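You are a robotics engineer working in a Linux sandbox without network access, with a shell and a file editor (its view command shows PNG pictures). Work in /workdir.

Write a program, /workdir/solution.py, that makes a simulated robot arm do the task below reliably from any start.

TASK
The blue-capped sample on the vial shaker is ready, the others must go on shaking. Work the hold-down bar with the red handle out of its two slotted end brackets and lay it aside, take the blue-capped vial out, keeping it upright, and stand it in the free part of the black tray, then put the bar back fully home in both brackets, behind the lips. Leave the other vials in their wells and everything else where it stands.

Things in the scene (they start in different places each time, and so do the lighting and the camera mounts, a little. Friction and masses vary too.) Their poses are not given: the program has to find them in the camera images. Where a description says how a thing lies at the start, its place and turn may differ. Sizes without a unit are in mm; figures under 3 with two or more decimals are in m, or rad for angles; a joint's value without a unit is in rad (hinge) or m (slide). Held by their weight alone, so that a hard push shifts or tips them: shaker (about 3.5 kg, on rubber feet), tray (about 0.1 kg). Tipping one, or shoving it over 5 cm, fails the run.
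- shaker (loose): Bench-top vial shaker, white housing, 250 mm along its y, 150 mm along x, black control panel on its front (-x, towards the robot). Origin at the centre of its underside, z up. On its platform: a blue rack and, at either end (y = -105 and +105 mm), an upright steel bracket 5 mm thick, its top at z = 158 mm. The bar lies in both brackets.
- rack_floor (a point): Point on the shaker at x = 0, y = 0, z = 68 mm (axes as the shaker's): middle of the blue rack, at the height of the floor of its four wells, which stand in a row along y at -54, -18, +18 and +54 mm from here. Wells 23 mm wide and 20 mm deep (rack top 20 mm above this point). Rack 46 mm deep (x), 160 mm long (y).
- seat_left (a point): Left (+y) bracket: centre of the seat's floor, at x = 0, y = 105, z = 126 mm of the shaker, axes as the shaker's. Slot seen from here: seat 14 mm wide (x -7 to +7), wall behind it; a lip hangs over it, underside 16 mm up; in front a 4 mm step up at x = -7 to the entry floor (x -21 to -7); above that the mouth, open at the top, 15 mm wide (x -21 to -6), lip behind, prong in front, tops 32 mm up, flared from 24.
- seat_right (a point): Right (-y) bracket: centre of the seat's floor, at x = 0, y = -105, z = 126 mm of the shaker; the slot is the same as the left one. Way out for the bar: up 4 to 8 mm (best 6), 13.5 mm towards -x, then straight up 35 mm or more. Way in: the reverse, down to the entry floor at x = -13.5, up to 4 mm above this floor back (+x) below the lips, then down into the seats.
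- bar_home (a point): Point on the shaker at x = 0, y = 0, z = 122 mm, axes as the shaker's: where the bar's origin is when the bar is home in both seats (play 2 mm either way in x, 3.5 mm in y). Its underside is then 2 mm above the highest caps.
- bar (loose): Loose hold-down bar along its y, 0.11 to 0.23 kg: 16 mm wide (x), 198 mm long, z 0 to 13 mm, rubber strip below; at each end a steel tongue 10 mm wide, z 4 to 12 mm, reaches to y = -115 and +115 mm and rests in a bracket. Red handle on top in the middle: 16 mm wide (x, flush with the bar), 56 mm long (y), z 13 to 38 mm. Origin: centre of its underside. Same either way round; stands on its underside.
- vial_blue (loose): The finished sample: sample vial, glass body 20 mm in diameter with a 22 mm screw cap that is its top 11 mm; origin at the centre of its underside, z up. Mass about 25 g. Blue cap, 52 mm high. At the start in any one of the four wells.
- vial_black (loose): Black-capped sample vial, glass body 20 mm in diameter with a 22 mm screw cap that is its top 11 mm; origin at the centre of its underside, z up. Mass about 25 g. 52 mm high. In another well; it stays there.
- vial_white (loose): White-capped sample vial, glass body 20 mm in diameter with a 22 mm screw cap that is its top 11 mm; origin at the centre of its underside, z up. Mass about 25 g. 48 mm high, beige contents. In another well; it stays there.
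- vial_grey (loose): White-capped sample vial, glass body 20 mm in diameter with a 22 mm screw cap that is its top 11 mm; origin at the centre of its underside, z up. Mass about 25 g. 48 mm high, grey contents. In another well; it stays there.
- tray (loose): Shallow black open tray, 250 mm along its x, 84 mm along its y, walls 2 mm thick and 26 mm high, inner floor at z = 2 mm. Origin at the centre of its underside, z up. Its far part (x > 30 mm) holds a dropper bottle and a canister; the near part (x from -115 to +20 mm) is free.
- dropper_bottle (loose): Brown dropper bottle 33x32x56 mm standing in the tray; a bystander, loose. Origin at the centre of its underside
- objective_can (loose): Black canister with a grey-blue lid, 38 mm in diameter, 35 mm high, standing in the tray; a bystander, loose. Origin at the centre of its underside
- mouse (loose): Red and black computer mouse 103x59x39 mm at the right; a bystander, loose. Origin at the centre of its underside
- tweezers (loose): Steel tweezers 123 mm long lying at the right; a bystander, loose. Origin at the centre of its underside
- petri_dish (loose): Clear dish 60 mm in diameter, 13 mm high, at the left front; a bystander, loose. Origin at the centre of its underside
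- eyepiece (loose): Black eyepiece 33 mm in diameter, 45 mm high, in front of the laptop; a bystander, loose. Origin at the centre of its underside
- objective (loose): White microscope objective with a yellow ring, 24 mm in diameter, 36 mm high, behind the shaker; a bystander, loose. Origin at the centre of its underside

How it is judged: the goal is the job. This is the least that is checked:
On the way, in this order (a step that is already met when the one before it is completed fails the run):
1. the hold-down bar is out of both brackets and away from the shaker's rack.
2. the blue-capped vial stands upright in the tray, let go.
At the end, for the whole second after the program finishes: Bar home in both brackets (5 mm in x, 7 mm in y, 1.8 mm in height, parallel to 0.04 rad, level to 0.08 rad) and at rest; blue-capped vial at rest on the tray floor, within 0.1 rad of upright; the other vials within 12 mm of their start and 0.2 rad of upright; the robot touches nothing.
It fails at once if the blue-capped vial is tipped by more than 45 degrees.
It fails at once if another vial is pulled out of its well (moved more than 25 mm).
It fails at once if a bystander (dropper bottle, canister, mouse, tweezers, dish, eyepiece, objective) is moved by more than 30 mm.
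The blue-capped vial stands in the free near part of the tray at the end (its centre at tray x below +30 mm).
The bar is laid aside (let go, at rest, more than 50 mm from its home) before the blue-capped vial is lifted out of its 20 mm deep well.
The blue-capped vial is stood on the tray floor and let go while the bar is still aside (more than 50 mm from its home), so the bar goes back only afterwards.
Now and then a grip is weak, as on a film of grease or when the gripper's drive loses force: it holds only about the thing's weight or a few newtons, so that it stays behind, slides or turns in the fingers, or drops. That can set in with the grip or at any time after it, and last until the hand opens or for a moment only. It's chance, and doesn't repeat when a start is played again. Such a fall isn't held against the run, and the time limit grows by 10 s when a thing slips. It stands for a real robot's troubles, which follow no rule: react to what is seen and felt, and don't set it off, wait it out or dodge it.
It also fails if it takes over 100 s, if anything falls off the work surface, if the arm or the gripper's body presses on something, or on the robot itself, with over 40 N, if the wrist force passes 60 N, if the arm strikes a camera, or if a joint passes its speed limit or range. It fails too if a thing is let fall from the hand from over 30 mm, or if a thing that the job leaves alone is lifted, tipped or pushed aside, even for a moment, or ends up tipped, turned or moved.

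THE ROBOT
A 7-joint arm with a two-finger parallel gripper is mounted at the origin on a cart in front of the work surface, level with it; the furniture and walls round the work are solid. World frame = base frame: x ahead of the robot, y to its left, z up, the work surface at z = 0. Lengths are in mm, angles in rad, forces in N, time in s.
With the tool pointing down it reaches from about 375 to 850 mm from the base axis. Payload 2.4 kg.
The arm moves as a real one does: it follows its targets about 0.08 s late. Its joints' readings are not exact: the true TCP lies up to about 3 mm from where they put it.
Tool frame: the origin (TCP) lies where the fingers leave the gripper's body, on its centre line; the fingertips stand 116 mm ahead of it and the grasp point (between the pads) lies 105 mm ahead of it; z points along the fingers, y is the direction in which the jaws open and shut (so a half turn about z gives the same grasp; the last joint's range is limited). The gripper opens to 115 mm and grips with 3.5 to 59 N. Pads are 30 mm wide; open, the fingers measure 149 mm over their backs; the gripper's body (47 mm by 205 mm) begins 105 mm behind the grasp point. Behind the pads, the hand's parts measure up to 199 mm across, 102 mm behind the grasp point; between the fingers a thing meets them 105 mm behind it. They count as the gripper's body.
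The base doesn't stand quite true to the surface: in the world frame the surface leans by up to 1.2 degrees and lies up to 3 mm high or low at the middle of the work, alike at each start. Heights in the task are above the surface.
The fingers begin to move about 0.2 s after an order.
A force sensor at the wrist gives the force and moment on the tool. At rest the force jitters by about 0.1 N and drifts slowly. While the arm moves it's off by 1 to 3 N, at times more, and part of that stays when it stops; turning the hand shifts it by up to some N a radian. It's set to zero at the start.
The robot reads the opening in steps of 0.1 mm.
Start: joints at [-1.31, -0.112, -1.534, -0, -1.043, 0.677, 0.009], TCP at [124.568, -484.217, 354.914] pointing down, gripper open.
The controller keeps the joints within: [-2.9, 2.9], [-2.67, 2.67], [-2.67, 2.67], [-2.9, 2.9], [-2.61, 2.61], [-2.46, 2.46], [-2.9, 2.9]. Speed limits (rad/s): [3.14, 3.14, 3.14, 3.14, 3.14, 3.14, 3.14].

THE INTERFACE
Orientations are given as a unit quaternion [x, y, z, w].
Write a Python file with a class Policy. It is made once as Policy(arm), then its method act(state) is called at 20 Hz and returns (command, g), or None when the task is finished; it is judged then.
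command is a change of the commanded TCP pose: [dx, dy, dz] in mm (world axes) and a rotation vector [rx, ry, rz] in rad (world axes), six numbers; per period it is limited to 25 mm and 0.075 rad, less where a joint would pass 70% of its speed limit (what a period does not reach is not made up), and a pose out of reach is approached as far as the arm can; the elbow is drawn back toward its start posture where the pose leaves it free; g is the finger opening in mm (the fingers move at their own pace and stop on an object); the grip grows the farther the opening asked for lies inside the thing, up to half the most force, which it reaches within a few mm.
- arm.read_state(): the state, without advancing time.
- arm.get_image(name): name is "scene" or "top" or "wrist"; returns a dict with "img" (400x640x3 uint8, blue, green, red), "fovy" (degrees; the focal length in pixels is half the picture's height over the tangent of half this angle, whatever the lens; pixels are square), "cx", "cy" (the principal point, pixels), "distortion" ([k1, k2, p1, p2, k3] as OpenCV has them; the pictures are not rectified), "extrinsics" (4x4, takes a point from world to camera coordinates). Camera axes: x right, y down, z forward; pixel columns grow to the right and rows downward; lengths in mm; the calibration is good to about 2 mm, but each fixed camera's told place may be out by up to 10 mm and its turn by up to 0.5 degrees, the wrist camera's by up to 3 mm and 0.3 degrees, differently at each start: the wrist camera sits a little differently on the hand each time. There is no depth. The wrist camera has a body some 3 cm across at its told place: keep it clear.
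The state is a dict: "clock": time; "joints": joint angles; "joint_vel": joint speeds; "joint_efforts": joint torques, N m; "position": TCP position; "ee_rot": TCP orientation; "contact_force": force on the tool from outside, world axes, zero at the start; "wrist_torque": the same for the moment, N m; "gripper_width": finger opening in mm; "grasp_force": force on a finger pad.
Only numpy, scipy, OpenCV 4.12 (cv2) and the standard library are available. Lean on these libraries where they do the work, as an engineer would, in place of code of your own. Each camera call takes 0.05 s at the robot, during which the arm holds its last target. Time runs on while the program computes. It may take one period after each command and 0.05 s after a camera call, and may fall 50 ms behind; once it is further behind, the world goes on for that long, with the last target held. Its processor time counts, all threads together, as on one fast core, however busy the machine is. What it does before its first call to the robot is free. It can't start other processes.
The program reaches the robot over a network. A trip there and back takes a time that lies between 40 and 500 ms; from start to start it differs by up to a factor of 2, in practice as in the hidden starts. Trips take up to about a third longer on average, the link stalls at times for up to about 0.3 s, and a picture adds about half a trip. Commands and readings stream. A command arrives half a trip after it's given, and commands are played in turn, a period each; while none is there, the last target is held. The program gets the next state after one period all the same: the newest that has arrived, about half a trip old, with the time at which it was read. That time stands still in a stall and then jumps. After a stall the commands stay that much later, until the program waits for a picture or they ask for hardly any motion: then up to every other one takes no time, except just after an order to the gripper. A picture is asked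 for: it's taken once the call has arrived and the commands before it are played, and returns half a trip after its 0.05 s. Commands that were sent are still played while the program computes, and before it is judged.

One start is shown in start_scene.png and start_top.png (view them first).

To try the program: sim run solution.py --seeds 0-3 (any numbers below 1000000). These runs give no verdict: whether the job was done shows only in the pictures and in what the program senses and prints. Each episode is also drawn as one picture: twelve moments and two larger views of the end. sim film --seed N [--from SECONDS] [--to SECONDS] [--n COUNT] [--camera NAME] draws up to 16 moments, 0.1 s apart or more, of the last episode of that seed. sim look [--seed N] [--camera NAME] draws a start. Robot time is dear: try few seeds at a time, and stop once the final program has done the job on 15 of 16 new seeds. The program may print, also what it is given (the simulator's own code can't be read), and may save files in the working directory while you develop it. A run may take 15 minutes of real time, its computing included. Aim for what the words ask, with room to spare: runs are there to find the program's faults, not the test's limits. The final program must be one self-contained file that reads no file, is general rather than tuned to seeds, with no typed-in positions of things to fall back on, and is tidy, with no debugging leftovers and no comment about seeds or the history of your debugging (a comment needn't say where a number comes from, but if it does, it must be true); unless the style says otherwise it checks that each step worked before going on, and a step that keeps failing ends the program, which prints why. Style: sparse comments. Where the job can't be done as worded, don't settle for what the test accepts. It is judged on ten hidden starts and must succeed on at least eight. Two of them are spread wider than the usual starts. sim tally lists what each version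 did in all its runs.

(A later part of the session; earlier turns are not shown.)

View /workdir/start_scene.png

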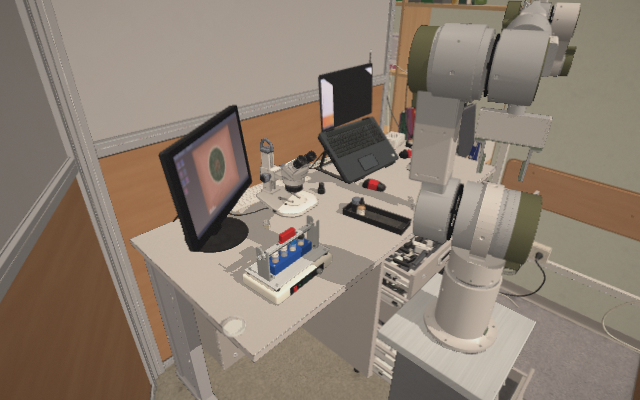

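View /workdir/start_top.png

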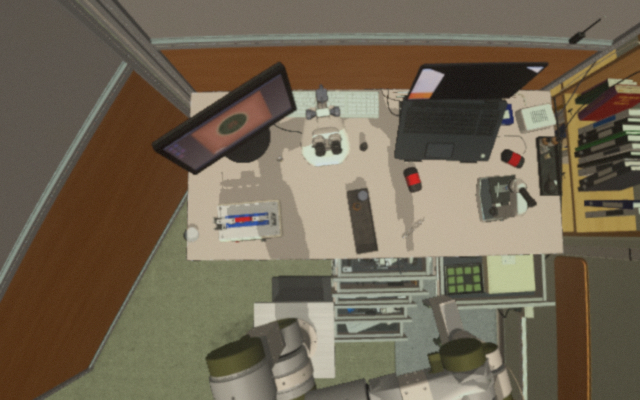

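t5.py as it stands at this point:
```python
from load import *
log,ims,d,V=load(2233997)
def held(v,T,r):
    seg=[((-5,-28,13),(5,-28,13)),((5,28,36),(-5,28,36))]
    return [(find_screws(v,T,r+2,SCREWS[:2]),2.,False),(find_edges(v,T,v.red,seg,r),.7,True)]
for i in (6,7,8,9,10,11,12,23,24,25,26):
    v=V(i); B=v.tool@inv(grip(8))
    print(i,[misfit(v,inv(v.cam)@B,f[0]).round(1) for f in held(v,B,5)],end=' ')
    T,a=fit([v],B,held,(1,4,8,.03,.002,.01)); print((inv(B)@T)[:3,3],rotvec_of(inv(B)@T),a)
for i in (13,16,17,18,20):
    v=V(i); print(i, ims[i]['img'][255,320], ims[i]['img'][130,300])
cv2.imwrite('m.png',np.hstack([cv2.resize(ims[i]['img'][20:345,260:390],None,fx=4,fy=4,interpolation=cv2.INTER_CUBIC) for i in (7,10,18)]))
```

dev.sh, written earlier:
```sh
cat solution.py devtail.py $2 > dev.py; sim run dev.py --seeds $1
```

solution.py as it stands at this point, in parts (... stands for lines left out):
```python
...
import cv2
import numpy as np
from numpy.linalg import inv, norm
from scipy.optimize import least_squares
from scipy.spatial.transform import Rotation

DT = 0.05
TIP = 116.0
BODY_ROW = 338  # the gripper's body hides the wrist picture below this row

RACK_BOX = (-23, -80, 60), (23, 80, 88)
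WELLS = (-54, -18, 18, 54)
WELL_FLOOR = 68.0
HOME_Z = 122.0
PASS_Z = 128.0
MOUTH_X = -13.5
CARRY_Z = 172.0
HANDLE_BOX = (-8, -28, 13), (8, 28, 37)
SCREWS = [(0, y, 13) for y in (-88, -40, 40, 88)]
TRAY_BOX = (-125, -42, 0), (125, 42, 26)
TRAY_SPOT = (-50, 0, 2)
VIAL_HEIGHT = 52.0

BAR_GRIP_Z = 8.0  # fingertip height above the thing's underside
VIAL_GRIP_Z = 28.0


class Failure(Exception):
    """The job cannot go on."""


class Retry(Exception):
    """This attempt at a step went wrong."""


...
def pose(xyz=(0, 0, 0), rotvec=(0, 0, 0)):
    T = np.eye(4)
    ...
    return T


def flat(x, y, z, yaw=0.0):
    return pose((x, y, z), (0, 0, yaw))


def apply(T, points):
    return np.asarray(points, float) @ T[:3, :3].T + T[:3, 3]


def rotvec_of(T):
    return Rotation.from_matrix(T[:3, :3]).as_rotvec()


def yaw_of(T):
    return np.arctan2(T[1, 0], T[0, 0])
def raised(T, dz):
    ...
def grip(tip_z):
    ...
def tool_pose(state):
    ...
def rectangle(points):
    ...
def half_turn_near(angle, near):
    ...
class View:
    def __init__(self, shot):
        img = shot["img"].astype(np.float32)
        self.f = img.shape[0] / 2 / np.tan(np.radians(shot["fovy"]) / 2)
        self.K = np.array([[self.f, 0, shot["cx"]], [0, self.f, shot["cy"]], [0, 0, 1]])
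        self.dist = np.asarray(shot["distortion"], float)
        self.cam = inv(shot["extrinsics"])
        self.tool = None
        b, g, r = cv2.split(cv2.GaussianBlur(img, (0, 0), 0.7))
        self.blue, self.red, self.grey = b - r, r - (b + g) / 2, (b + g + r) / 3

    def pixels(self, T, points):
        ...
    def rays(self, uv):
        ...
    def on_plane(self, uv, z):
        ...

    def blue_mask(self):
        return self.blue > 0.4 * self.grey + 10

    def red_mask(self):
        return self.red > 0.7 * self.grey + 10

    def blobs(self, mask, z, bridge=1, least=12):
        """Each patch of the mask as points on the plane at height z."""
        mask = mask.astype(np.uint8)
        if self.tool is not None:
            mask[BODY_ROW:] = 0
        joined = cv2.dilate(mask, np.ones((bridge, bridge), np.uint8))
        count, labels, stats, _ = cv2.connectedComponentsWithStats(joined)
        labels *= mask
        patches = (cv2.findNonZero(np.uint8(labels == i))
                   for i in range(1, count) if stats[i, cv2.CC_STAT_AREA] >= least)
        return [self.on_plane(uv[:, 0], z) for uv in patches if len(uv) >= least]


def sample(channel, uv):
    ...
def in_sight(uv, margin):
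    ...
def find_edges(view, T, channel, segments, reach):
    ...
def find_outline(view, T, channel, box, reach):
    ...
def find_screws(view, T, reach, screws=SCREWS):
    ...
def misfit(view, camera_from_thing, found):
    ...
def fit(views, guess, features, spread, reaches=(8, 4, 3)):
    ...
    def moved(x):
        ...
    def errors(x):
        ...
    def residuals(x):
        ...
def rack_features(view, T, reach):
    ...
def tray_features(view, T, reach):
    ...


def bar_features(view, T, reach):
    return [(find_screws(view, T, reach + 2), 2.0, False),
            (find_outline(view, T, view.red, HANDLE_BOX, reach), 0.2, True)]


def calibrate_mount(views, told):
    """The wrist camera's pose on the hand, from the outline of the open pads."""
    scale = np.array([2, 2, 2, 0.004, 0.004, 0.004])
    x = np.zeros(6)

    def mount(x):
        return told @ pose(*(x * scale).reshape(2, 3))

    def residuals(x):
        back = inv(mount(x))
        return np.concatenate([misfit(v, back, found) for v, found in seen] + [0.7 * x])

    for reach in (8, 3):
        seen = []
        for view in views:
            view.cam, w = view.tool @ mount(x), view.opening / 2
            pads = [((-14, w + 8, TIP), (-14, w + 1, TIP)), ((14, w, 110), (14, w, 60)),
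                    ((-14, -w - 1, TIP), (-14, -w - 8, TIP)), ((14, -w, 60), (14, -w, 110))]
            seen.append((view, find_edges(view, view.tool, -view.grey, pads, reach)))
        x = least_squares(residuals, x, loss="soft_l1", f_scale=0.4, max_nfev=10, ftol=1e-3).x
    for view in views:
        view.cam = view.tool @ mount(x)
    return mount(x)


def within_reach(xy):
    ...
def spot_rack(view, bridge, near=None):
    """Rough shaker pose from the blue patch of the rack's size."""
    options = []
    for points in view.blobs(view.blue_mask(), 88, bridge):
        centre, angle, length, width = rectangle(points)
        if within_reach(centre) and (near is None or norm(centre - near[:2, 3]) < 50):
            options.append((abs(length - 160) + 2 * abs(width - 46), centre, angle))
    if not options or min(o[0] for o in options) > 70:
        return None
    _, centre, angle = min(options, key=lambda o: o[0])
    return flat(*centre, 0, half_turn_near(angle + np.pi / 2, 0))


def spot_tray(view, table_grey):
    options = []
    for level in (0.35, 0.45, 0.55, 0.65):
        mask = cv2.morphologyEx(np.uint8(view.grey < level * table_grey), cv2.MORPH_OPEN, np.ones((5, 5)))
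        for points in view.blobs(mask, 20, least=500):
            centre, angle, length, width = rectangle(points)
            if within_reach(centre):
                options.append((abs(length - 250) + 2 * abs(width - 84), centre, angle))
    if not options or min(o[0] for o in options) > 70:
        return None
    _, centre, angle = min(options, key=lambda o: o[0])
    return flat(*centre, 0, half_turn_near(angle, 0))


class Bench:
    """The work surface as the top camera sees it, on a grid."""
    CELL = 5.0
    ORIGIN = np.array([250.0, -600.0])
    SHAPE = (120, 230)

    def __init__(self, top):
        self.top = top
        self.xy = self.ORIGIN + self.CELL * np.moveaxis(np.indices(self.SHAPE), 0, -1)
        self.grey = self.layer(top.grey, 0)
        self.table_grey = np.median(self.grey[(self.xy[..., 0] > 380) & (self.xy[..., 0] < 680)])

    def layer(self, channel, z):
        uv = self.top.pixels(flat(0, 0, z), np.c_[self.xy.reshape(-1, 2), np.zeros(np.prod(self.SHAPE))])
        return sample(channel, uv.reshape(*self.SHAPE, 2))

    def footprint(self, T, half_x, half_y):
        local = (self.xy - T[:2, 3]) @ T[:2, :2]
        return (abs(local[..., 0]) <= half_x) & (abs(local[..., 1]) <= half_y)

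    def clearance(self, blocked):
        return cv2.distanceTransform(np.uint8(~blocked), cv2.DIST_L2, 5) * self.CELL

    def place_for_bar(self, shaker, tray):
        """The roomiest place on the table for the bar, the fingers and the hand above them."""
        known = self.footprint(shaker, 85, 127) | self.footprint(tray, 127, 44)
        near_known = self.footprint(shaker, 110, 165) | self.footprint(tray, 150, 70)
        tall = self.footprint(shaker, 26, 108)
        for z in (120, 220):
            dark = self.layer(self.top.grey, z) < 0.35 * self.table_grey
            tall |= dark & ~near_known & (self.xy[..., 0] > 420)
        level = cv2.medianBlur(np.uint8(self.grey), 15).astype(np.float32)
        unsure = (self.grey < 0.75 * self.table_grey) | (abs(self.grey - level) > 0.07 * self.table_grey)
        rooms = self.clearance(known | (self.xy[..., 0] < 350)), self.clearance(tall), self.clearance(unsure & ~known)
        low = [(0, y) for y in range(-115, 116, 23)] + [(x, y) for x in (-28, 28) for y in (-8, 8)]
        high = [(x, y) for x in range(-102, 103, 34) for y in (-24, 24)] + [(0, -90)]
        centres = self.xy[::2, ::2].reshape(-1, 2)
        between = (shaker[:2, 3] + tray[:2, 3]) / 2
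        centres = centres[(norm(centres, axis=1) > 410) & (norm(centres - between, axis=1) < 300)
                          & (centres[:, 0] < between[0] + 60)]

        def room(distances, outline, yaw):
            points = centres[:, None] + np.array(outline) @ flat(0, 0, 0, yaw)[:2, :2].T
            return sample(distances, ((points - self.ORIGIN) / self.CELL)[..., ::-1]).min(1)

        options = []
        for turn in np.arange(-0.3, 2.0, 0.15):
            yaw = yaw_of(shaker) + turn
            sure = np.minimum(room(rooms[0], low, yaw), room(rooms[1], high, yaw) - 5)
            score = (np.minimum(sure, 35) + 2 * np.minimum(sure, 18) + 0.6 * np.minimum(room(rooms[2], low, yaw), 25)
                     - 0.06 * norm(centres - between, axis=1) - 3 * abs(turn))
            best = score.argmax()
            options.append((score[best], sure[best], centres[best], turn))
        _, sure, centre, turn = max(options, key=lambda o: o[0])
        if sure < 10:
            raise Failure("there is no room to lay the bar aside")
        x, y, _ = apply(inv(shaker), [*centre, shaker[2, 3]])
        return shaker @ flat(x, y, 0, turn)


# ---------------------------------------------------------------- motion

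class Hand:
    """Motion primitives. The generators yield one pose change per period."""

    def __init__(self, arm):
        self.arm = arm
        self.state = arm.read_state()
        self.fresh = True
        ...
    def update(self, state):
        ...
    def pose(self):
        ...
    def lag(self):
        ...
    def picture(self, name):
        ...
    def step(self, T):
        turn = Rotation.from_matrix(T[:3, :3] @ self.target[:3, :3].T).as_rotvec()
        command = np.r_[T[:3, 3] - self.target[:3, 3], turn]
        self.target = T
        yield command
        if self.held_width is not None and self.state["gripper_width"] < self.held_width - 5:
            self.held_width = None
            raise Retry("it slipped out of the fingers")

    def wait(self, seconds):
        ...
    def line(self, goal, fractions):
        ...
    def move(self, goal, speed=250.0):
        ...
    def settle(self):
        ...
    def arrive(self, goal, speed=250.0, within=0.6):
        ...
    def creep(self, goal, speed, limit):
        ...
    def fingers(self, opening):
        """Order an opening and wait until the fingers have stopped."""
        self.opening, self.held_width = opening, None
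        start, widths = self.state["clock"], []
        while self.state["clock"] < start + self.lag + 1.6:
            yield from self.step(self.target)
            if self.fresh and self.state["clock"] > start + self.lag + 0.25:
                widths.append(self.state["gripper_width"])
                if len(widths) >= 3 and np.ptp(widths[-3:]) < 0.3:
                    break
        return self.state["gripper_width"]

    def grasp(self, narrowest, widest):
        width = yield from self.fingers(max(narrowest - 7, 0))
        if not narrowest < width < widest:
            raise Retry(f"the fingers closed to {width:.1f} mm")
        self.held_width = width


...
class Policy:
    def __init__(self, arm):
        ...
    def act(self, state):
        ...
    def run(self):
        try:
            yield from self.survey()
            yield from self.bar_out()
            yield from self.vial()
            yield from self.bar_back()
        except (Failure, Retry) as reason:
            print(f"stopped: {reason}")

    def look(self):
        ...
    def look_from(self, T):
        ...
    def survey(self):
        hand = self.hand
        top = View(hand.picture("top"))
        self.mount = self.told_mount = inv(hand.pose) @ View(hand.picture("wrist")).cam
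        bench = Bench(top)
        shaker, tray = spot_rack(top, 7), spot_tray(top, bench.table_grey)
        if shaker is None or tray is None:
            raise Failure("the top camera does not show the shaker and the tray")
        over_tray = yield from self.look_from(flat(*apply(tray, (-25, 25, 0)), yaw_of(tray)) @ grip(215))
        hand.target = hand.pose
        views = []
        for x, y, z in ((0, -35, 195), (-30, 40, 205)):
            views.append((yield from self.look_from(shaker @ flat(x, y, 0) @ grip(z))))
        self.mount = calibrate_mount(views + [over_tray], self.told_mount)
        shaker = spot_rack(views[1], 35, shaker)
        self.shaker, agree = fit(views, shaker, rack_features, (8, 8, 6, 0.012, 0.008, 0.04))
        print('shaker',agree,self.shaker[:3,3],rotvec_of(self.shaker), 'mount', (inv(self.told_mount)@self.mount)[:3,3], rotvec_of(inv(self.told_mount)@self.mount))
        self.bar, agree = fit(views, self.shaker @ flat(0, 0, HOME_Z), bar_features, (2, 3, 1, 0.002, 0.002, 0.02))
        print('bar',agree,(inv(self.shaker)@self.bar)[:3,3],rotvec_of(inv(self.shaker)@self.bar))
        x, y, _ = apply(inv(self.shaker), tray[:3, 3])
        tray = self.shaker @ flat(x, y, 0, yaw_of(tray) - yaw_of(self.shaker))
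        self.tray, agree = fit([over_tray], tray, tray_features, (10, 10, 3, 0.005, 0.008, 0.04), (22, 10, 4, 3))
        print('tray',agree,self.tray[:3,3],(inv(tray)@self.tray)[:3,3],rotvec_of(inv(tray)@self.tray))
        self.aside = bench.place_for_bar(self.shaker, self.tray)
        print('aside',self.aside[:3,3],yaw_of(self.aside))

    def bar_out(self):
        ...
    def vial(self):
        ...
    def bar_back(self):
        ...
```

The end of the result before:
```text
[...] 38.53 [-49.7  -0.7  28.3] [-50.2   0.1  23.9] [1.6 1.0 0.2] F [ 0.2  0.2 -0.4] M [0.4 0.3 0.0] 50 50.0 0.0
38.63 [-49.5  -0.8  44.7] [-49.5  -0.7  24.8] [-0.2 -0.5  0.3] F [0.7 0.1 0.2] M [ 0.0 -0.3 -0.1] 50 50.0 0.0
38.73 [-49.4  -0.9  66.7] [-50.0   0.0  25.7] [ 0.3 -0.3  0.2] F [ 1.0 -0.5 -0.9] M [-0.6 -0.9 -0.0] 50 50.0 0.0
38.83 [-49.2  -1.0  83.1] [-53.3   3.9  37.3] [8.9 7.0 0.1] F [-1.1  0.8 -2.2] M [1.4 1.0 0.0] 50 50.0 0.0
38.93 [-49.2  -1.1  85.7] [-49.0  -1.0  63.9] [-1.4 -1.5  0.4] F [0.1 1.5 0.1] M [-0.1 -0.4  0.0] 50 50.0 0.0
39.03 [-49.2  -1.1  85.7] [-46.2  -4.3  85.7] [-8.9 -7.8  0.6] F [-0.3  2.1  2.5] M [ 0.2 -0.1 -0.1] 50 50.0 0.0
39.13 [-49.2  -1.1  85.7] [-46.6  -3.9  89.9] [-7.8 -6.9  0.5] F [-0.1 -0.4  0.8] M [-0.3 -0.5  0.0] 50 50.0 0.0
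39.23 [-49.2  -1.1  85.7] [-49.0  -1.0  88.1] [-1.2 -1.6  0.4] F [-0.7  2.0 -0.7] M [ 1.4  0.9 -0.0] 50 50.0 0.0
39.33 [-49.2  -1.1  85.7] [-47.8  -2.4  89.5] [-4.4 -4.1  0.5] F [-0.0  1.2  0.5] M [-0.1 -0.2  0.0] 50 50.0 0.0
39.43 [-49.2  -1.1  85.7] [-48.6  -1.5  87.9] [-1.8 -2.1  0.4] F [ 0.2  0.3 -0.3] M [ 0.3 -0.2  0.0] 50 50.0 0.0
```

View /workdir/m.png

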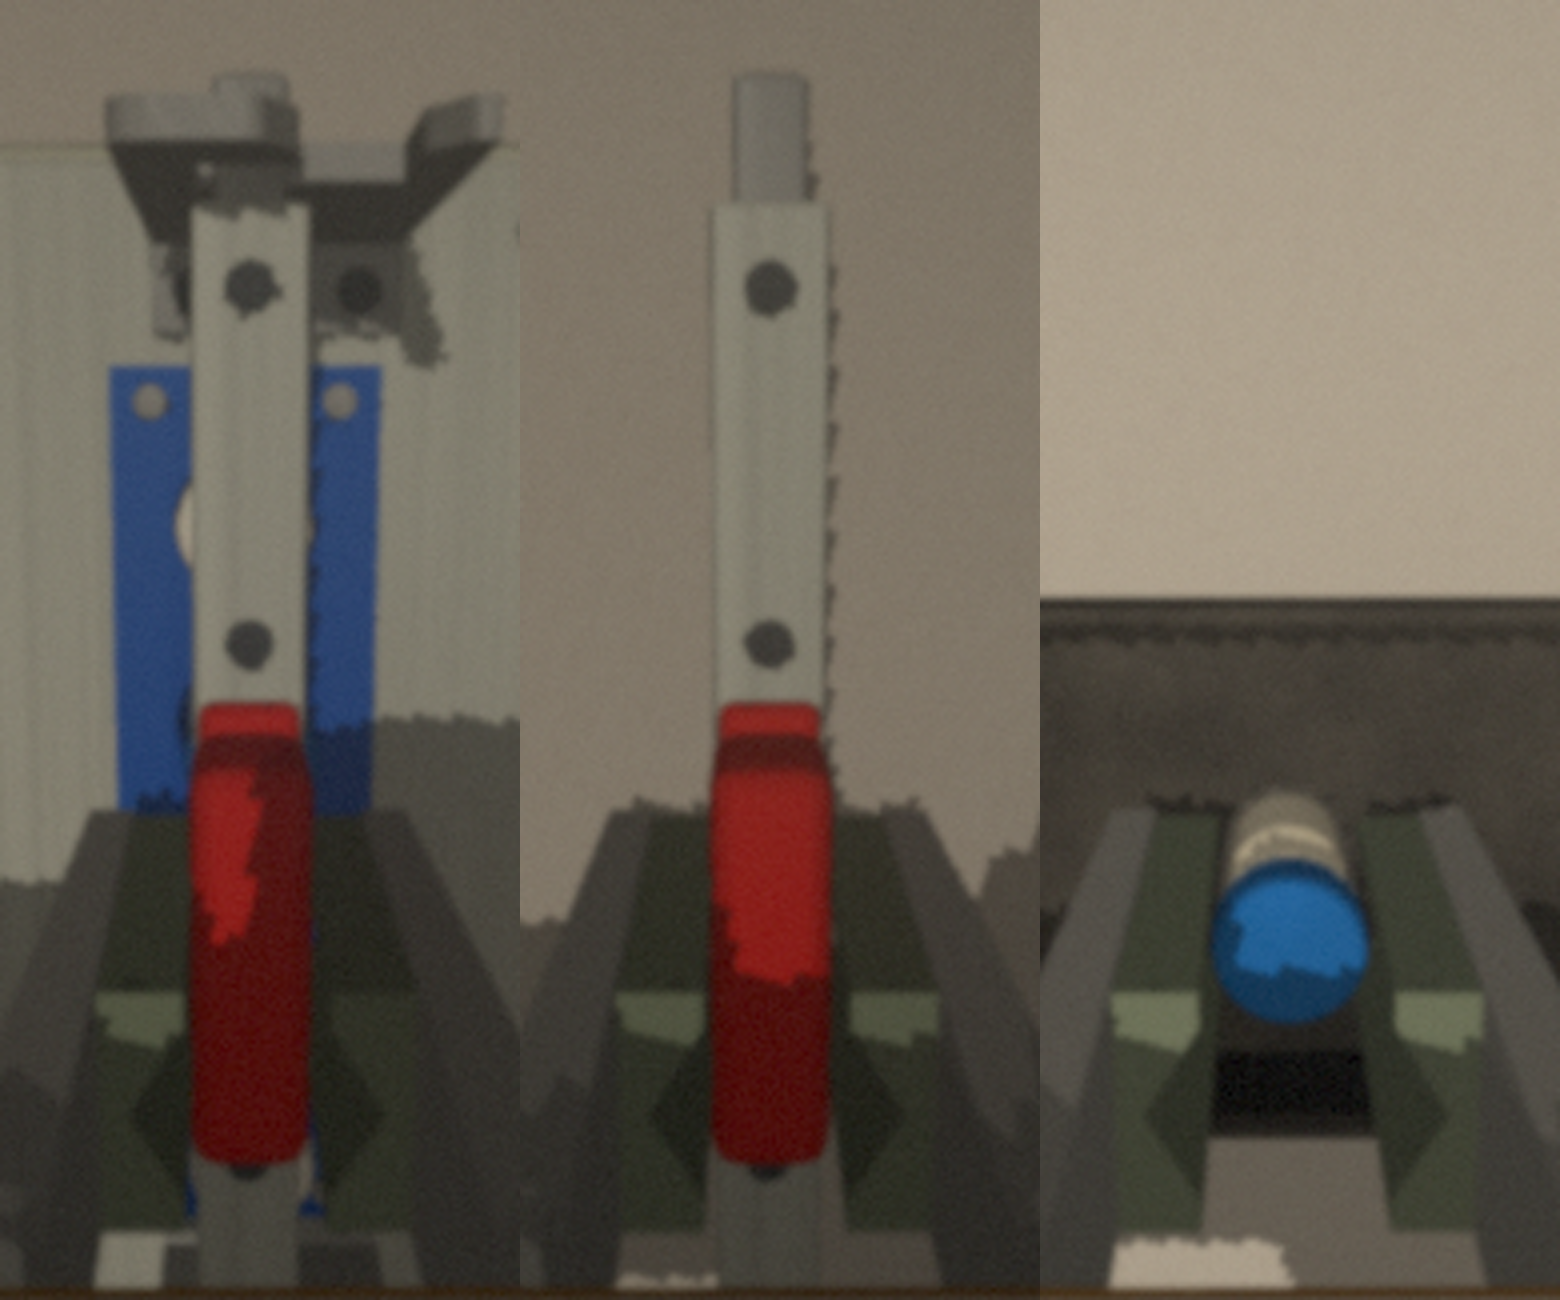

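```bash
cd /workdir; sed -i 's/seg=\[.*/seg=[((5,-28,13),(-5,-28,13)),((-5,28,36),(5,28,36))]/' t5.py; python3 t5.py | head -11
python3 - <<'E'
s=open('solution.py').read()
head=s[:s.index("# ---------------------------------------------------------------- motion")]
open('head.py','w').write(head)
E
```

```text
6 [array([-0.3,  0.7, -0.2,  0.9]), array([3.7, 3.4, 2.7, 3.2, 3.6])] [-0.108 -0.638 -2.133] [-0.022 -0.    -0.   ] [4. 5.]
7 [array([-0.2,  0.8, -0.1,  1. ]), array([3.6, 3.4, 2.7, 3.3, 3.7])] [-0.068 -0.672 -2.156] [-0.023 -0.    -0.   ] [4. 5.]
8 [array([-0.3,  0. , -0.5,  1.2]), array([3.7, 3.4, 2.7, 3. , 3.7])] [-0.383 -0.158 -2.553] [ 0.002 -0.     0.002] [4. 5.]
9 [array([-0.3,  0.6, -0.3,  1.1]), array([3.7, 3.3, 2.8, 3.2, 3.7])] [-0.297 -1.029 -3.722] [-0.051 -0.     0.002] [4. 0.]
10 [array([-0.2,  0.1, -0.2,  1.1]), array([3.6, 3.3, 2.7, 3.1, 3.6])] [-0.182 -0.449 -3.525] [-0.024 -0.     0.001] [4. 0.]
11 [array([-0.1,  0.3, -0.2,  1.2]), array([3.6, 3.1, 2.6, 3.1, 3.6])] [-0.188 -0.917 -4.213] [-0.047 -0.     0.001] [4. 0.]
12 [array([0.4, 0.8, 0.3, 1. ]), array([2.6, 2.4, 1.7, 1.9, 2.7])] [ 0.091 -0.533 -1.043] [-0.008 -0.     0.001] [4. 5.]
23 [array([-0.1, -0.3,  0. , -0. ]), array([1.6, 1.5, 1. , 1.3, 1.7])] [ 0.037  0.004 -1.169] [-0.011 -0.    -0.001] [4. 5.]
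24 [array([-0.1, -0.1, -0.1, -0.3]), array([1.7, 1.5, 1.3, 1.4, 2.3])] [-0.059 -0.246 -1.156] [-0.028  0.     0.001] [4. 5.]
25 [array([ 0.1, -0.4, -0.1, -0.1]), array([1.6, 1.5, 1.3, 1.4, 2. ])] [-0.107  0.047 -1.321] [-0.01  -0.     0.002] [4. 5.]
26 [array([ 0.1, -0.3, -0.2,  0. ]), array([1.7, 1.5, 1.3, 1.3, 1.8])] [-0.17   0.013 -1.205] [-0.009 -0.     0.002] [4. 5.]
```

```bash
cd /workdir; python3 - <<'E'
h=open('head.py').read()
h=h.replace('''DT = 0.05
TIP = 116.0
''','''DT = 0.05
TIP = 116.0
START_TCP = (124.568, -484.217, 354.914)
LEAN = (0.009, 0.0, 0.0)  # rotation of the work surface against the base, the same at each start
''')
h=h.replace('''CARRY_Z = 172.0
''','''CARRY_Z = 170.0
''')
h=h.replace('''BAR_GRIP_Z = 8.0  # fingertip height above the thing's underside
VIAL_GRIP_Z = 28.0
''','''BAR_GRIP_Z = 8.0  # fingertip height above the thing's underside
VIAL_GRIP_Z = 28.0
CLEAR_Z = 180.0  # fingertips this high pass over everything in the work area
MID_YAW = 0.9  # the last joint allows a quarter turn either way from this hand yaw
ATTEMPTS = 4
''')
h=h.replace('''def apply(T, points):''','''def standing(x, y, z, yaw=0.0):
    """A pose square to the work surface."""
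    return pose((x, y, z), LEAN) @ flat(0, 0, 0, yaw)


def apply(T, points):''')
h=h.replace("return flat(*centre, 0, half_turn_near(angle + np.pi / 2, 0))","return standing(*centre, 0, half_turn_near(angle + np.pi / 2, 0))")
h=h.replace("return flat(*centre, 0, half_turn_near(angle, 0))","return standing(*centre, 0, half_turn_near(angle, 0))")
h=h.replace('''        self.blue, self.red, self.grey = b - r, r - (b + g) / 2, (b + g + r) / 3
''','''        self.blue, self.red, self.grey = b - r, r - (b + g) / 2, (b + g + r) / 3
        self.cyan = (g - r) / np.maximum(b - r, 1)
''')
h=h.replace('''    def blobs(self''','''    def cap_mask(self, least_cyan):
        mask = np.uint8(self.blue_mask() & (self.cyan > least_cyan))
        return cv2.morphologyEx(mask, cv2.MORPH_OPEN, np.ones((3, 3)))

    def blobs(self''')
h=h.replace('''def calibrate_mount(''','''def held_bar_features(view, T, reach):
    far_end = [((5, 28, 37), (-5, 28, 37))]
    return [(find_screws(view, T, reach, SCREWS[:2]), 1.0, False),
            (find_edges(view, T, view.red, far_end, 2 * reach), 0.7, False)]


def triangulate(views, masks):
    """Patches seen in both views: their middles in space, and their points at that height."""
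    eyes = [view.cam[:3, 3] for view in views]
    found = []
    for first in views[0].blobs(masks[0], 0, least=40):
        for second in views[1].blobs(masks[1], 0, least=40):
            rays = first.mean(0) - eyes[0], second.mean(0) - eyes[1]
            (s, t), *_ = np.linalg.lstsq(np.c_[rays[0], -rays[1]], eyes[1] - eyes[0], rcond=None)
            a, b = eyes[0] + s * rays[0], eyes[1] + t * rays[1]
            if norm(a - b) < 5 and -10 < a[2] < 220 and 0.5 < len(first) / len(second) < 2:
                found.append(((a + b) / 2, eyes[0] + s * (first - eyes[0])))
    return found


def calibrate_mount(''')
old=h[h.index('    def place_for_bar'):h.index('        level = cv2.medianBlur')]
h=h.replace(old,'''    def room(self, distances, centres, outline, yaw):
        points = centres[:, None] + np.array(outline) @ flat(0, 0, 0, yaw)[:2, :2].T
        return sample(distances, ((points - self.ORIGIN) / self.CELL)[..., ::-1]).min(1)

    def furniture(self, shaker, tray):
        """Where dark things such as the monitor may stand as high as the hand."""
        near_known = self.footprint(shaker, 95, 165) | self.footprint(tray, 150, 70)
        dark = np.minimum(self.layer(self.top.grey, 120), self.layer(self.top.grey, 220)) < 0.35 * self.table_grey
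        return dark & ~near_known & (self.xy[..., 0] > 420)

    def turn_for_vial(self, shaker, tray, well):
        """How far to turn the hand over a well to keep its body off the furniture."""
        distances = self.clearance(self.furniture(shaker, tray))
        return max((0, -0.2, 0.2, -0.4, 0.4), key=lambda turn: min(
            self.room(distances, well[None, :2, 3], HAND_OUTLINE, yaw_of(well) + turn)[0], 25) - 10 * abs(turn))

    def place_for_bar(self, shaker, tray):
        """The roomiest place on the table for the bar, the fingers and the hand above them."""
        known = self.footprint(shaker, 85, 127) | self.footprint(tray, 127, 44)
        tall = self.footprint(shaker, 26, 108) | self.furniture(shaker, tray)
''')
old=h[h.index('        rooms = self.clearance'):h.index('            best = score.argmax')]
h=h.replace(old,'''        to_low, to_tall, to_unsure = map(self.clearance, (known | (self.xy[..., 0] < 350), tall, unsure & ~known))
        centres = self.xy[::2, ::2].reshape(-1, 2)
        between = (shaker[:2, 3] + tray[:2, 3]) / 2
        centres = centres[(norm(centres, axis=1) > 410) & (norm(centres - between, axis=1) < 300)
                          & (centres[:, 0] < between[0] + 60)]
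        options = []
        for turn in np.arange(-0.3, 2.0, 0.15):
            yaw = yaw_of(shaker) + turn
            sure = np.minimum(self.room(to_low, centres, BAR_OUTLINE, yaw),
                              self.room(to_tall, centres, HAND_OUTLINE, yaw) - 5)
            score = (np.minimum(sure, 35) + 2 * np.minimum(sure, 18)
                     + 0.6 * np.minimum(self.room(to_unsure, centres, BAR_OUTLINE, yaw), 25)
                     - 0.06 * norm(centres - between, axis=1) - 3 * abs(turn))
''')
h=h.replace('''        x, y, _ = apply(inv(shaker), [*centre, shaker[2, 3]])
        return shaker @ flat(x, y, 0, turn)
''','''        return on_surface(shaker, centre, yaw_of(shaker) + turn)
''')
h=h.replace('''def rotvec_of(T):''','''def on_surface(shaker, xy, yaw):
    """The pose at xy on the surface that the shaker stands on."""
    z = shaker[2, 3] - (xy[:2] - shaker[:2, 3]) @ shaker[2, :2] * -1
    return standing(xy[0], xy[1], z, yaw)


def rotvec_of(T):'''.replace("shaker[2, 3] - (xy[:2] - shaker[:2, 3]) @ shaker[2, :2] * -1","shaker[2, 3] - (xy[:2] - shaker[:2, 3]) @ shaker[:2, 2]"))
h=h.replace('''VIAL_HEIGHT = 52.0
''','''VIAL_HEIGHT = 52.0
BAR_OUTLINE = [(0, y) for y in range(-115, 116, 23)] + [(x, y) for x in (-28, 28) for y in (-8, 8)]  # with fingers
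HAND_OUTLINE = [(x, y) for x in range(-102, 103, 34) for y in (-24, 24)] + [(0, -90)]  # with camera
''')
open('head.py','w').write(h)
E
cat > tail.py <<'E'
# ---------------------------------------------------------------- motion

class Hand:
    """Motion primitives. The generators yield one pose change per period."""

    def __init__(self, arm):
        self.arm = arm
        self.state = arm.read_state()
        self.fresh = True
        self.target = flat(*START_TCP[:2], 0, yaw_of(self.pose @ inv(grip(0)))) @ grip(START_TCP[2] - TIP)
        self.opening = 115.0
        self.held_width = None
        self.trips = []

    def update(self, state):
        self.fresh = state["clock"] > self.state["clock"]
        self.state = state

    @property
    def pose(self):
        return tool_pose(self.state)

    @property
    def force(self):
        return self.state["contact_force"]

    @property
    def lag(self):
        """Time until an order shows in the readings."""
        return np.median(self.trips) + 0.1

    def picture(self, name):
        before = self.state["clock"]
        shot = self.arm.get_image(name)
        self.update(self.arm.read_state())
        self.trips.append(np.clip((self.state["clock"] - before - DT) / 1.5, 0.04, 0.7))
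        return shot

    def step(self, T):
        command = np.r_[T[:3, 3] - self.target[:3, 3], rotvec_of(T @ inv(self.target))]
        self.target = T
        yield command
        if self.held_width is not None and self.state["gripper_width"] < self.held_width - 5:
            self.held_width = None
            raise Retry("it slipped out of the fingers")

    def line(self, goal, fractions):
        start = self.target
        turn = rotvec_of(inv(start) @ goal)
        path = [start @ pose(rotvec=s * turn) for s in fractions]
        for s, T in zip(fractions, path):
            T[:3, 3] = start[:3, 3] + s * (goal[:3, 3] - start[:3, 3])
        return path

    def move(self, goal, speed=300.0):
        distance = norm(goal[:3, 3] - self.target[:3, 3])
        angle = norm(rotvec_of(inv(self.target) @ goal))
        seconds = max(1.5 * distance / speed, 1.5 * angle / 1.2, np.sqrt(distance / speed / 1.2))
        s = np.linspace(0, 1, int(seconds / DT) + 2)[1:]
        limit = max(15, norm(self.force) + 5)
        for T in self.line(goal, s * s * (3 - 2 * s)):
            yield from self.step(T)
            if norm(self.force) > limit:
                yield from self.move_back()
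                raise Retry("the hand ran into something")

    def move_back(self):
        """Withdraw the orders that ran ahead of the readings."""
        goal = self.pose
        count = int(norm(goal[:3, 3] - self.target[:3, 3]) / 20) + 1
        for T in self.line(goal, np.linspace(0, 1, count + 1)[1:]):
            yield from self.step(T)

    def settle(self, within=1.5, patience=1.0):
        """Wait until the arm is still and near its target, or held off it."""
        start, trail = self.state["clock"] + self.lag, []
        while self.state["clock"] < start + patience:
            yield from self.step(self.target)
            if self.fresh and self.state["clock"] >= start:
                trail.append(self.state["position"])
                still = len(trail) >= 3 and np.ptp(trail[-3:], axis=0).max() < within / 3
                if still and norm(trail[-1] - self.target[:3, 3]) < within:
                    return

    def arrive(self, goal, speed=300.0, within=1.0):
        yield from self.move(goal, speed)
        yield from self.settle(within)
        if norm(self.state["position"] - goal[:3, 3]) > 4 and norm(self.force) < 5:
            self.target = self.pose
            yield from self.move(goal, speed)
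            yield from self.settle(within)

    def hop(self, goal, within=1.0):
        """Go to the goal with the empty hand, over the top of everything."""
        def high(T):
            return raised(T, max(0, CLEAR_Z - apply(T, (0, 0, TIP))[2]))

        if norm(goal[:2, 3] - self.target[:2, 3]) > 15:
            yield from self.move(high(self.target), 400)
            yield from self.move(high(goal), 400)
        yield from self.arrive(goal, 400, within)

    def creep(self, goal, speed, limit, linger=True):
        """Move slowly until something resists; returns whether the way was free."""
        base, way = self.force, goal[:3, 3] - self.target[:3, 3]
        path = self.line(goal, np.linspace(0, 1, int(norm(way) / speed / DT) + 2)[1:])
        path += [goal] * (int(self.lag / DT + 2) if linger else 0)
        while path:
            yield from self.step(path.pop(0) if self.fresh else self.target)
            change = self.force - base
            if -change @ way > limit * norm(way) or norm(change) > limit + 7:
                yield from self.move_back()
                return False
        return True

    def set_down(self, goal, limit):
        """Lower what is held until it rests; it may have slid down in the fingers."""
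        yield from self.move(raised(goal, 32))
        yield from self.settle(6, 0.3)
        if (yield from self.creep(raised(goal, 4), 30, limit + 1, linger=False)):
            yield from self.creep(raised(goal, -5), 8, limit)

    def fingers(self, opening):
        """Order an opening and wait until the fingers have stopped."""
        self.opening, self.held_width = opening, None
        start, widths = self.state["clock"] + self.lag + 0.25, []
        while self.state["clock"] < start + 1.4:
            yield from self.step(self.target)
            if self.fresh and self.state["clock"] > start:
                widths.append(self.state["gripper_width"])
                arrived = abs(widths[-1] - opening) < 1 or self.state["grasp_force"] > 0.2
                if arrived and len(widths) >= 3 and np.ptp(widths[-3:]) < 0.3:
                    break
        return self.state["gripper_width"]

    def grasp(self, size):
        width = yield from self.fingers(size - 10)
        if abs(width - size) > 3:
            raise Retry(f"the fingers closed to {width:.1f} mm")
        self.held_width = width


# ---------------------------------------------------------------- the job

class Policy:
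    def __init__(self, arm):
        self.hand = Hand(arm)
        self.vial = None
        self.job = self.run()

    def act(self, state):
        self.hand.update(state)
        command = next(self.job, None)
        return None if command is None else (command, self.hand.opening)

    def run(self):
        try:
            yield from self.survey()
            yield from self.persist("laying the bar aside", self.lay_bar_aside, self.find_bar)
            yield from self.persist("moving the vial", self.move_vial, self.find_vial)
            yield from self.persist("putting the bar back", self.put_bar_back, self.find_bar)
            print("done")
        except (Failure, Retry) as reason:
            print(f"stopped: {reason}")

    def persist(self, name, step, find):
        for attempt in range(ATTEMPTS):
            try:
                if attempt:
                    yield from self.let_go()
                    yield from find(lost_at)
                yield from step()
                return
            except Retry as reason:
                print(f"{name}: {reason}")
                lost_at = apply(self.hand.pose, (0, 0, TIP))
        yield from self.let_go()
        raise Failure(f"{name} failed {ATTEMPTS} times")

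    def let_go(self):
        hand = self.hand
        yield from hand.fingers(max(hand.opening, hand.state["gripper_width"] + 14))
        yield from hand.move(raised(hand.target, max(0, CLEAR_Z - apply(hand.target, (0, 0, TIP))[2])), 200)

    # looking

    def look(self):
        view = View(self.hand.picture("wrist"))
        view.tool = view.cam @ inv(self.told_mount)
        view.cam = view.tool @ self.mount
        view.opening = self.hand.state["gripper_width"]
        return view

    def look_from(self, T):
        yield from self.hand.hop(T, within=2)
        return self.look()

    def look_twice(self, near, yaw):
        """Two wrist views, some way apart, of the place around a point."""
        self.hand.opening = 115
        views = []
        for y in (0, 70):
            views.append((yield from self.look_from(flat(*near[:2], 0, yaw) @ flat(0, y, 0) @ grip(215))))
        return views

    def survey(self):
        hand = self.hand
        top = View(hand.picture("top"))
        self.mount = self.told_mount = inv(hand.pose) @ View(hand.picture("wrist")).cam
        self.bench = Bench(top)
        shaker, tray = spot_rack(top, 7), spot_tray(top, self.bench.table_grey)
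        if shaker is None or tray is None:
            raise Failure("the top camera does not show the shaker and the tray")
        views = []
        for T in (tray @ flat(-25, 25, 0) @ grip(215), shaker @ flat(0, -30, 0) @ grip(195),
                  shaker @ flat(-10, 25, 0) @ grip(195)):
            views.append((yield from self.look_from(T)))
        self.mount = calibrate_mount(views, self.told_mount)
        self.shaker = spot_rack(views[2], 35, shaker)
        if self.shaker is None:
            raise Failure("the wrist camera does not show the rack")
        self.measure_shaker(views[1:], (8, 8, 6, 0.001, 0.001, 0.04))
        self.bar, agree = fit(views[1:], self.in_shaker(0, HOME_Z), bar_features, (2, 3, 0.5, 0.001, 0.001, 0.02))
        if agree[0] < 4:
            raise Failure("the bar is not seen in its brackets")
        self.tray, agree = fit(views[:1], on_surface(self.shaker, tray[:3, 3], yaw_of(tray)), tray_features,
                               (10, 10, 0.1, 0.001, 0.001, 0.04), (22, 10, 4, 3))
        if agree[0] < 40:
            raise Failure("the wrist camera does not show the tray")
        self.aside = self.bench.place_for_bar(self.shaker, self.tray)

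    def measure_shaker(self, views, spread=(2, 2, 0.3, 0.0005, 0.0005, 0.01)):
        self.shaker, agree = fit(views, self.shaker, rack_features, spread)
        if agree[0] < 35:
            raise Failure("the rack's outline is not seen")

    def in_shaker(self, x, z, y=0.0):
        return self.shaker @ flat(x, y, z)

    def bar_in_hand(self):
        """The tool's pose in the frame of the bar it holds."""
        view = self.look()
        for slid in (0, 12, 24):
            guess = view.tool @ inv(grip(BAR_GRIP_Z + slid))
            bar, agree = fit([view], guess, held_bar_features, (0.5, 4, 8, 0.001, 0.001, 0.003), (6, 3))
            if agree[0] >= 2 and agree[1] >= 3:
                _, y, z = (inv(guess) @ bar)[:3, 3]
                return flat(0, -y, -z) @ grip(BAR_GRIP_Z + slid)
        return None

    def find_bar(self, near):
        views = yield from self.look_twice(near, yaw_of(self.hand.target @ inv(grip(0))))
        options = []
        for middle, points in triangulate(views, [view.red_mask() for view in views]):
            _, angle, length, width = rectangle(points)
            if not (40 < length < 80 and width < 40):
                continue
            yaw = half_turn_near(angle + np.pi / 2, MID_YAW)
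            for pitch in (0, -0.15, 0.15, -0.3, 0.3):
                guess = standing(*middle, yaw) @ pose(rotvec=(pitch, 0, 0)) @ flat(0, 0, -29)
                bar, agree = fit(views, guess, bar_features, (4, 4, 6, 0.08, 0.02, 0.08))
                options.append((agree[0], bar))
                if agree[0] >= 6:
                    break
        if not options or max(o[0] for o in options) < 4:
            raise Failure("the bar is not found standing")
        self.bar = max(options, key=lambda o: o[0])[1]

    def find_vial_in_rack(self):
        self.hand.opening = 80
        view = yield from self.look_from(self.in_shaker(0, 0, 10) @ grip(CLEAR_Z))
        self.measure_shaker([view])
        spread = [(x, y, 0) for x in (-4, 0, 4) for y in (-4, 0, 4)]
        caps = np.array([view.pixels(self.in_shaker(0, WELL_FLOOR + VIAL_HEIGHT, y), spread) for y in WELLS])
        blue = np.median(sample(np.float32(view.blue_mask()), caps), axis=1)
        if (blue > 0.5).sum() != 1:
            raise Failure("the rack does not show exactly one blue cap")
        rack = view.pixels(self.shaker, [(x, y, 88) for x in (-19, 19) for y in range(-60, 20, 10)])
        cap = caps[blue.argmax()]
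        self.cap_cyan = (np.median(sample(view.cyan, rack[None])) + np.median(sample(view.cyan, cap[None]))) / 2
        self.vial = self.in_well(WELLS[blue.argmax()])

    def in_well(self, y):
        well = self.in_shaker(0, WELL_FLOOR, y)
        return well @ flat(0, 0, 0, self.bench.turn_for_vial(self.shaker, self.tray, well))

    def find_vial(self, near):
        views = yield from self.look_twice(near, yaw_of(self.hand.target @ inv(grip(0))))
        for middle, points in triangulate(views, [view.cap_mask(self.cap_cyan) for view in views]):
            x, y, z = apply(inv(self.shaker), middle)
            if abs(x) < 8 and abs(y) < 62 and z > 105:
                self.vial = self.in_well(min(WELLS, key=lambda well: abs(well - y)))
                return
        raise Failure("the blue-capped vial is not found")

    # the bar

    def in_brackets(self, bar):
        T = inv(self.shaker) @ bar
        return abs(T[0, 3] + 7) < 15 and abs(T[1, 3]) < 10 and 115 < T[2, 3] < 145

    def is_home(self, bar):
        ends = apply(inv(self.shaker) @ bar, [(0, -105, 0), (0, 105, 0)])
        return abs(ends[:, 0]).max() < 3.2 and abs(ends[:, 1].mean()) < 5 and abs(ends[:, 2].mean() - HOME_Z) < 2

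    def pick_up_bar(self):
        hand, G = self.hand, grip(BAR_GRIP_Z)
        hand.opening = 38
        yield from hand.hop(self.bar @ flat(0, 0, 36) @ G, within=2)
        self.bar, agree = fit([self.look()], self.bar, bar_features, (2, 2, 0.3, 0.0005, 0.0005, 0.02))
        if agree[0] < 2:
            raise Retry("the bar is not where it was seen")
        yield from hand.arrive(self.bar @ G, 80)
        yield from hand.grasp(16)
        if self.in_brackets(self.bar):
            yield from self.unhook_bar()
        else:
            yield from hand.move(raised(hand.target, max(CARRY_Z - self.bar[2, 3] + self.shaker[2, 3], 25)), 200)

    def unhook_bar(self):
        hand, G = self.hand, grip(BAR_GRIP_Z)
        x, y, _ = (inv(self.shaker) @ self.bar)[:3, 3]
        yield from hand.move(self.in_shaker(x, PASS_Z - 0.3, y) @ G, 25)
        yield from hand.settle(0.8)
        held = self.bar_in_hand()
        if held is None or held[2, 3] > G[2, 3] + 2.5:
            raise Retry("the bar stayed behind in its seats")
        if not (yield from hand.creep(self.in_shaker(MOUTH_X, PASS_Z - 0.3, y) @ G, 12, 5)):
            raise Retry("the bar caught on its way out of the seats")
        if not (yield from hand.creep(self.in_shaker(MOUTH_X, PASS_Z + 18, y) @ G, 25, 7, linger=False)):
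            yield from hand.move(self.in_shaker(MOUTH_X, PASS_Z, y) @ G, 25)
            raise Retry("the bar caught under the lips")
        yield from hand.move(self.in_shaker(MOUTH_X, CARRY_Z, y) @ G, 90)

    def put_bar_on_table(self):
        hand, G = self.hand, grip(BAR_GRIP_Z)
        yield from hand.move(raised(self.aside, CARRY_Z) @ G)
        yield from hand.set_down(self.aside @ G, 4)
        yield from hand.fingers(38)
        yield from hand.arrive(raised(self.aside, 36) @ G, 120, within=3)
        self.bar, agree = fit([self.look()], self.aside, bar_features, (2, 4, 1, 0.0005, 0.0005, 0.02))
        if agree[0] < 3:
            raise Retry("the bar is not standing where it was put")

    def lay_bar_aside(self):
        yield from self.pick_up_bar()
        yield from self.put_bar_on_table()

    def put_bar_back(self):
        if self.is_home(self.bar):
            return
        hand = self.hand
        yield from self.pick_up_bar()
        yield from hand.arrive(self.in_shaker(MOUTH_X, CARRY_Z) @ grip(BAR_GRIP_Z), within=1.2)
        G = self.bar_in_hand()
        if G is None or not (yield from self.enter_mouths(G)):
            yield from hand.move(self.in_shaker(MOUTH_X, CARRY_Z + 10) @ grip(BAR_GRIP_Z), 90)
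            yield from self.put_bar_on_table()
            raise Retry("the bar did not go into the mouths")
        yield from self.seat_bar()
        yield from hand.fingers(38)
        yield from hand.move(raised(hand.target, 40), 120)
        hand.opening = 80
        view = yield from self.look_from(self.in_shaker(0, 0, 10) @ grip(CLEAR_Z))
        self.measure_shaker([view])
        self.bar, agree = fit([view], self.in_shaker(0, HOME_Z), bar_features, (5, 3, 2, 0.003, 0.001, 0.03))
        if agree[0] < 4 or not self.is_home(self.bar):
            raise Retry("the bar is not home")

    def enter_mouths(self, G):
        """Lower the bar to the entry floors, which also levels it in the fingers."""
        hand = self.hand
        if (yield from hand.creep(self.in_shaker(MOUTH_X, 131) @ G, 25, 5, linger=False)):
            yield from hand.creep(self.in_shaker(MOUTH_X, 122.5) @ G, 7, 6)
        return (inv(self.shaker) @ hand.pose @ inv(G))[2, 3] < 140

    def seat_bar(self):
        hand = self.hand
        _, y, z = (inv(self.shaker) @ hand.target @ inv(grip(0)))[:3, 3]

        def at(x, dz):
            return self.in_shaker(x, z + dz, y) @ grip(0)

        yield from hand.move(at(MOUTH_X, 2.3), 25)
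        yield from hand.settle(1.0, 0.6)
        if not (yield from hand.creep(at(0.3, 2.3), 11, 5)):
            if (inv(self.shaker) @ hand.pose)[0, 3] < -3:
                raise Retry("the bar caught on its way under the lips")
        yield from hand.creep(at(0.3, -7), 9, 4)

    # the vial

    def move_vial(self):
        hand, G = self.hand, grip(VIAL_GRIP_Z)
        if self.vial is None:
            yield from self.find_vial_in_rack()
        hand.opening = 34
        yield from hand.hop(self.vial @ flat(0, 0, 32) @ G, within=1.5)
        yield from hand.arrive(self.vial @ G, 60)
        yield from hand.grasp(21)
        yield from hand.move(self.vial @ flat(0, 0, 22) @ G, 60)
        yield from hand.move(raised(self.vial, CARRY_Z + self.shaker[2, 3] - self.vial[2, 3]) @ G, 200)
        spot = self.tray @ pose(TRAY_SPOT)
        yield from hand.move(raised(spot, CARRY_Z) @ G)
        yield from hand.set_down(spot @ G, 2.5)
        yield from hand.fingers(44)
        yield from hand.arrive(raised(spot, 40) @ G, 120, within=3)
        view = self.look()
        caps = view.blobs(view.cap_mask(self.cap_cyan), spot[2, 3] + VIAL_HEIGHT - 3, least=100)
        if not any(norm(cap.mean(0)[:2] - spot[:2, 3]) < 7 for cap in caps):
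            raise Retry("the vial is not standing where it was put")
E
cat head.py tail.py > solution.py
cat >> devtail.py <<'E'

_P=print
_hand=[None]
def print(*a): _P(f"[{_hand[0].state['clock']:.1f}]" if _hand[0] else '',*a)
_fit=fit
def fit(views,guess,features,*a):
    T,ag=_fit(views,guess,features,*a); D=inv(guess)@T
    print(features.__name__,ag,D[:3,3].round(1),(rotvec_of(D)*1000).round(0)); return T,ag
_creep=Hand.creep
def _c(s,goal,speed,limit,linger=True):
    r=yield from _creep(s,goal,speed,limit,linger)
    if not r: print('touch, short of goal by',(s.state['position']-goal[:3,3]).round(1),'tip at',apply(s.pose,(0,0,TIP)).round(1),s.force.round(1))
    return r
Hand.creep=_c
_i=Hand.__init__
def _ii(s,arm): _i(s,arm); _hand[0]=s
Hand.__init__=_ii
E
sh dev.sh 2-4
```

```text
seed 2: ran (7.09 s, 0.21 s of it while the program computed)
  peaks (forces smoothed over 0.04 s; joint_speed as a share of its limit): {'wrist_N': 2.36, 'joint_speed': 0.38}
  printed:
     id 2237572
    [5.7] rack_features [80.5] [-0.4 -0.2  5.7] [0. 0. 1.]
    [5.7] bar_features [ 6. 52.] [-0.3  0.5 -0.6] [-0. -0. -6.]
    [5.7] tray_features [29.] [ -2.2  -9.7 -29.1] [0. 0. 0.]
    [5.7] stopped: the wrist camera does not show the tray
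seed 3: ran (33.45 s, 0.17 s of it while the program computed)
  peaks (forces smoothed over 0.04 s; joint_speed as a share of its limit): {'wrist_N': 6.7, 'joint_speed': 0.3}
  printed:
     id 2237572
    [5.5] rack_features [80.5] [ 0.  -1.2  6. ] [0. 0. 1.]
    [5.5] bar_features [ 6.  48.5] [-1.3 -0.3 -0.7] [ 0. -0. -4.]
    [5.5] tray_features [120.] [ 1.1  5.9 -0.1] [-0. -0. -4.]
    [6.5] bar_features [ 5. 45.] [-0.1  1.   0.4] [-0. -0.  0.]
    [9.5] held_bar_features [4. 4.] [ 0.  -1.5 -6.5] [-0. -0. -1.]
    [9.5] laying the bar aside: the bar stayed behind in its seats
    [12.8] bar_features [ 7. 52.] [0.2 0.7 5.8] [26. -2.  0.]
    [14.1] bar_features [ 6. 47.] [-0.   0.3  1.8] [ 0. -0.  1.]
    [16.8] held_bar_features [3. 2.] [ 0.1 -0.7 -8. ] [-0.  0. -2.]
    [16.8] held_bar_features [3. 2.] [ 0.1 -0.7  3.8] [-0.  0. -2.]
    [16.8] held_bar_features [3. 2.] [ 0.1 -0.7 15.2] [-0. -0. -1.]
    [16.8] laying the bar aside: the bar stayed behind in its seats
    [20.1] bar_features [ 7. 52.] [0.3 0.5 6.5] [17. -2. -2.]
    [21.4] bar_features [ 6. 48.] [-0.1  0.1  1.2] [ 0. -0.  1.]
    [24.1] held_bar_features [3. 3.] [ 0.  -0.9 -9.7] [-0. -0. -1.]
    [24.1] laying the bar aside: the bar stayed behind in its seats
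    [27.2] bar_features [ 7. 52.] [0.3 0.4 7.5] [ 21.  -1. -14.]
    [28.5] bar_features [ 6. 49.] [-0.   0.2  1.5] [ 0. -0. -0.]
    [31.0] held_bar_features [3. 4.] [ 0.1 -0.8 -8.6] [-0. -0. -1.]
    [31.0] laying the bar aside: the bar stayed behind in its seats
    [32.1] stopped: laying the bar aside failed 4 times
seed 4: ran (36.18 s, 0.28 s of it while the program computed)
  peaks (forces smoothed over 0.04 s; joint_speed as a share of its limit): {'wrist_N': 5.19, 'joint_speed': 0.39}
  printed:
     id 2237572
    [6.1] rack_features [80.5] [-0.5 -0.4  6.3] [ 0. -0. -2.]
    [6.1] bar_features [ 6. 50.] [-0.2 -0.9 -0.4] [ 0. -0. -3.]
    [6.1] tray_features [90.] [11.2 -5.5  0. ] [-0. -0.  4.]
    [7.3] bar_features [ 6. 43.] [ 0.1 -0.   0.3] [ 0. -0. -0.]
    [10.4] held_bar_features [4. 0.] [ 0.  0. -0.] [-0.  0.  0.]
    [10.4] held_bar_features [3. 5.] [-0.4 -1.3 -6.5] [-0. -0. -1.]
    [10.4] laying the bar aside: the bar stayed behind in its seats
    [13.9] bar_features [ 7. 47.] [0.3 1.2 4.1] [ 5. -3.  3.]
    [15.3] bar_features [ 6. 45.] [-0.   0.   0.5] [ 0. -0.  0.]
    [18.1] held_bar_features [4. 0.] [ 0.  -0.1  0.6] [-0.  0.  0.]
    [18.1] held_bar_features [3. 4.] [-0.4 -1.4 -5. ] [-0. -0. -1.]
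    [18.1] laying the bar aside: the bar stayed behind in its seats
    [21.7] bar_features [ 7. 48.] [0.3 1.1 4.6] [ 6. -6.  3.]
    [23.1] bar_features [ 6. 50.] [-0.  -0.   0.4] [ 0.  0. -0.]
    [25.9] held_bar_features [4. 0.] [ 0.  -0.   0.7] [0. 0. 0.]
    [25.9] held_bar_features [3. 5.] [-0.3 -1.4 -5.8] [-0. -0. -0.]
    [25.9] laying the bar aside: the bar stayed behind in its seats
    [29.5] bar_features [ 7. 51.] [0.4 1.1 4.4] [ 9. -9. -7.]
    [30.9] bar_features [ 6. 50.] [-0.   0.1  0.4] [0. 0. 0.]
    [33.7] held_bar_features [4. 0.] [0.  0.  0.6] [-0.  0.  0.]
    [33.7] held_bar_features [3. 5.] [-0.4 -1.3 -5.9] [-0. -0. -1.]
    [33.7] laying the bar aside: the bar stayed behind in its seats
    [34.8] stopped: laying the bar aside failed 4 times
seed 2 drawn, picture: /workdir/pics/film_6_2.png
seed 3 drawn, picture: /workdir/pics/film_6_3.png
seed 4 drawn, picture: /workdir/pics/film_6_4.png
3 run
```

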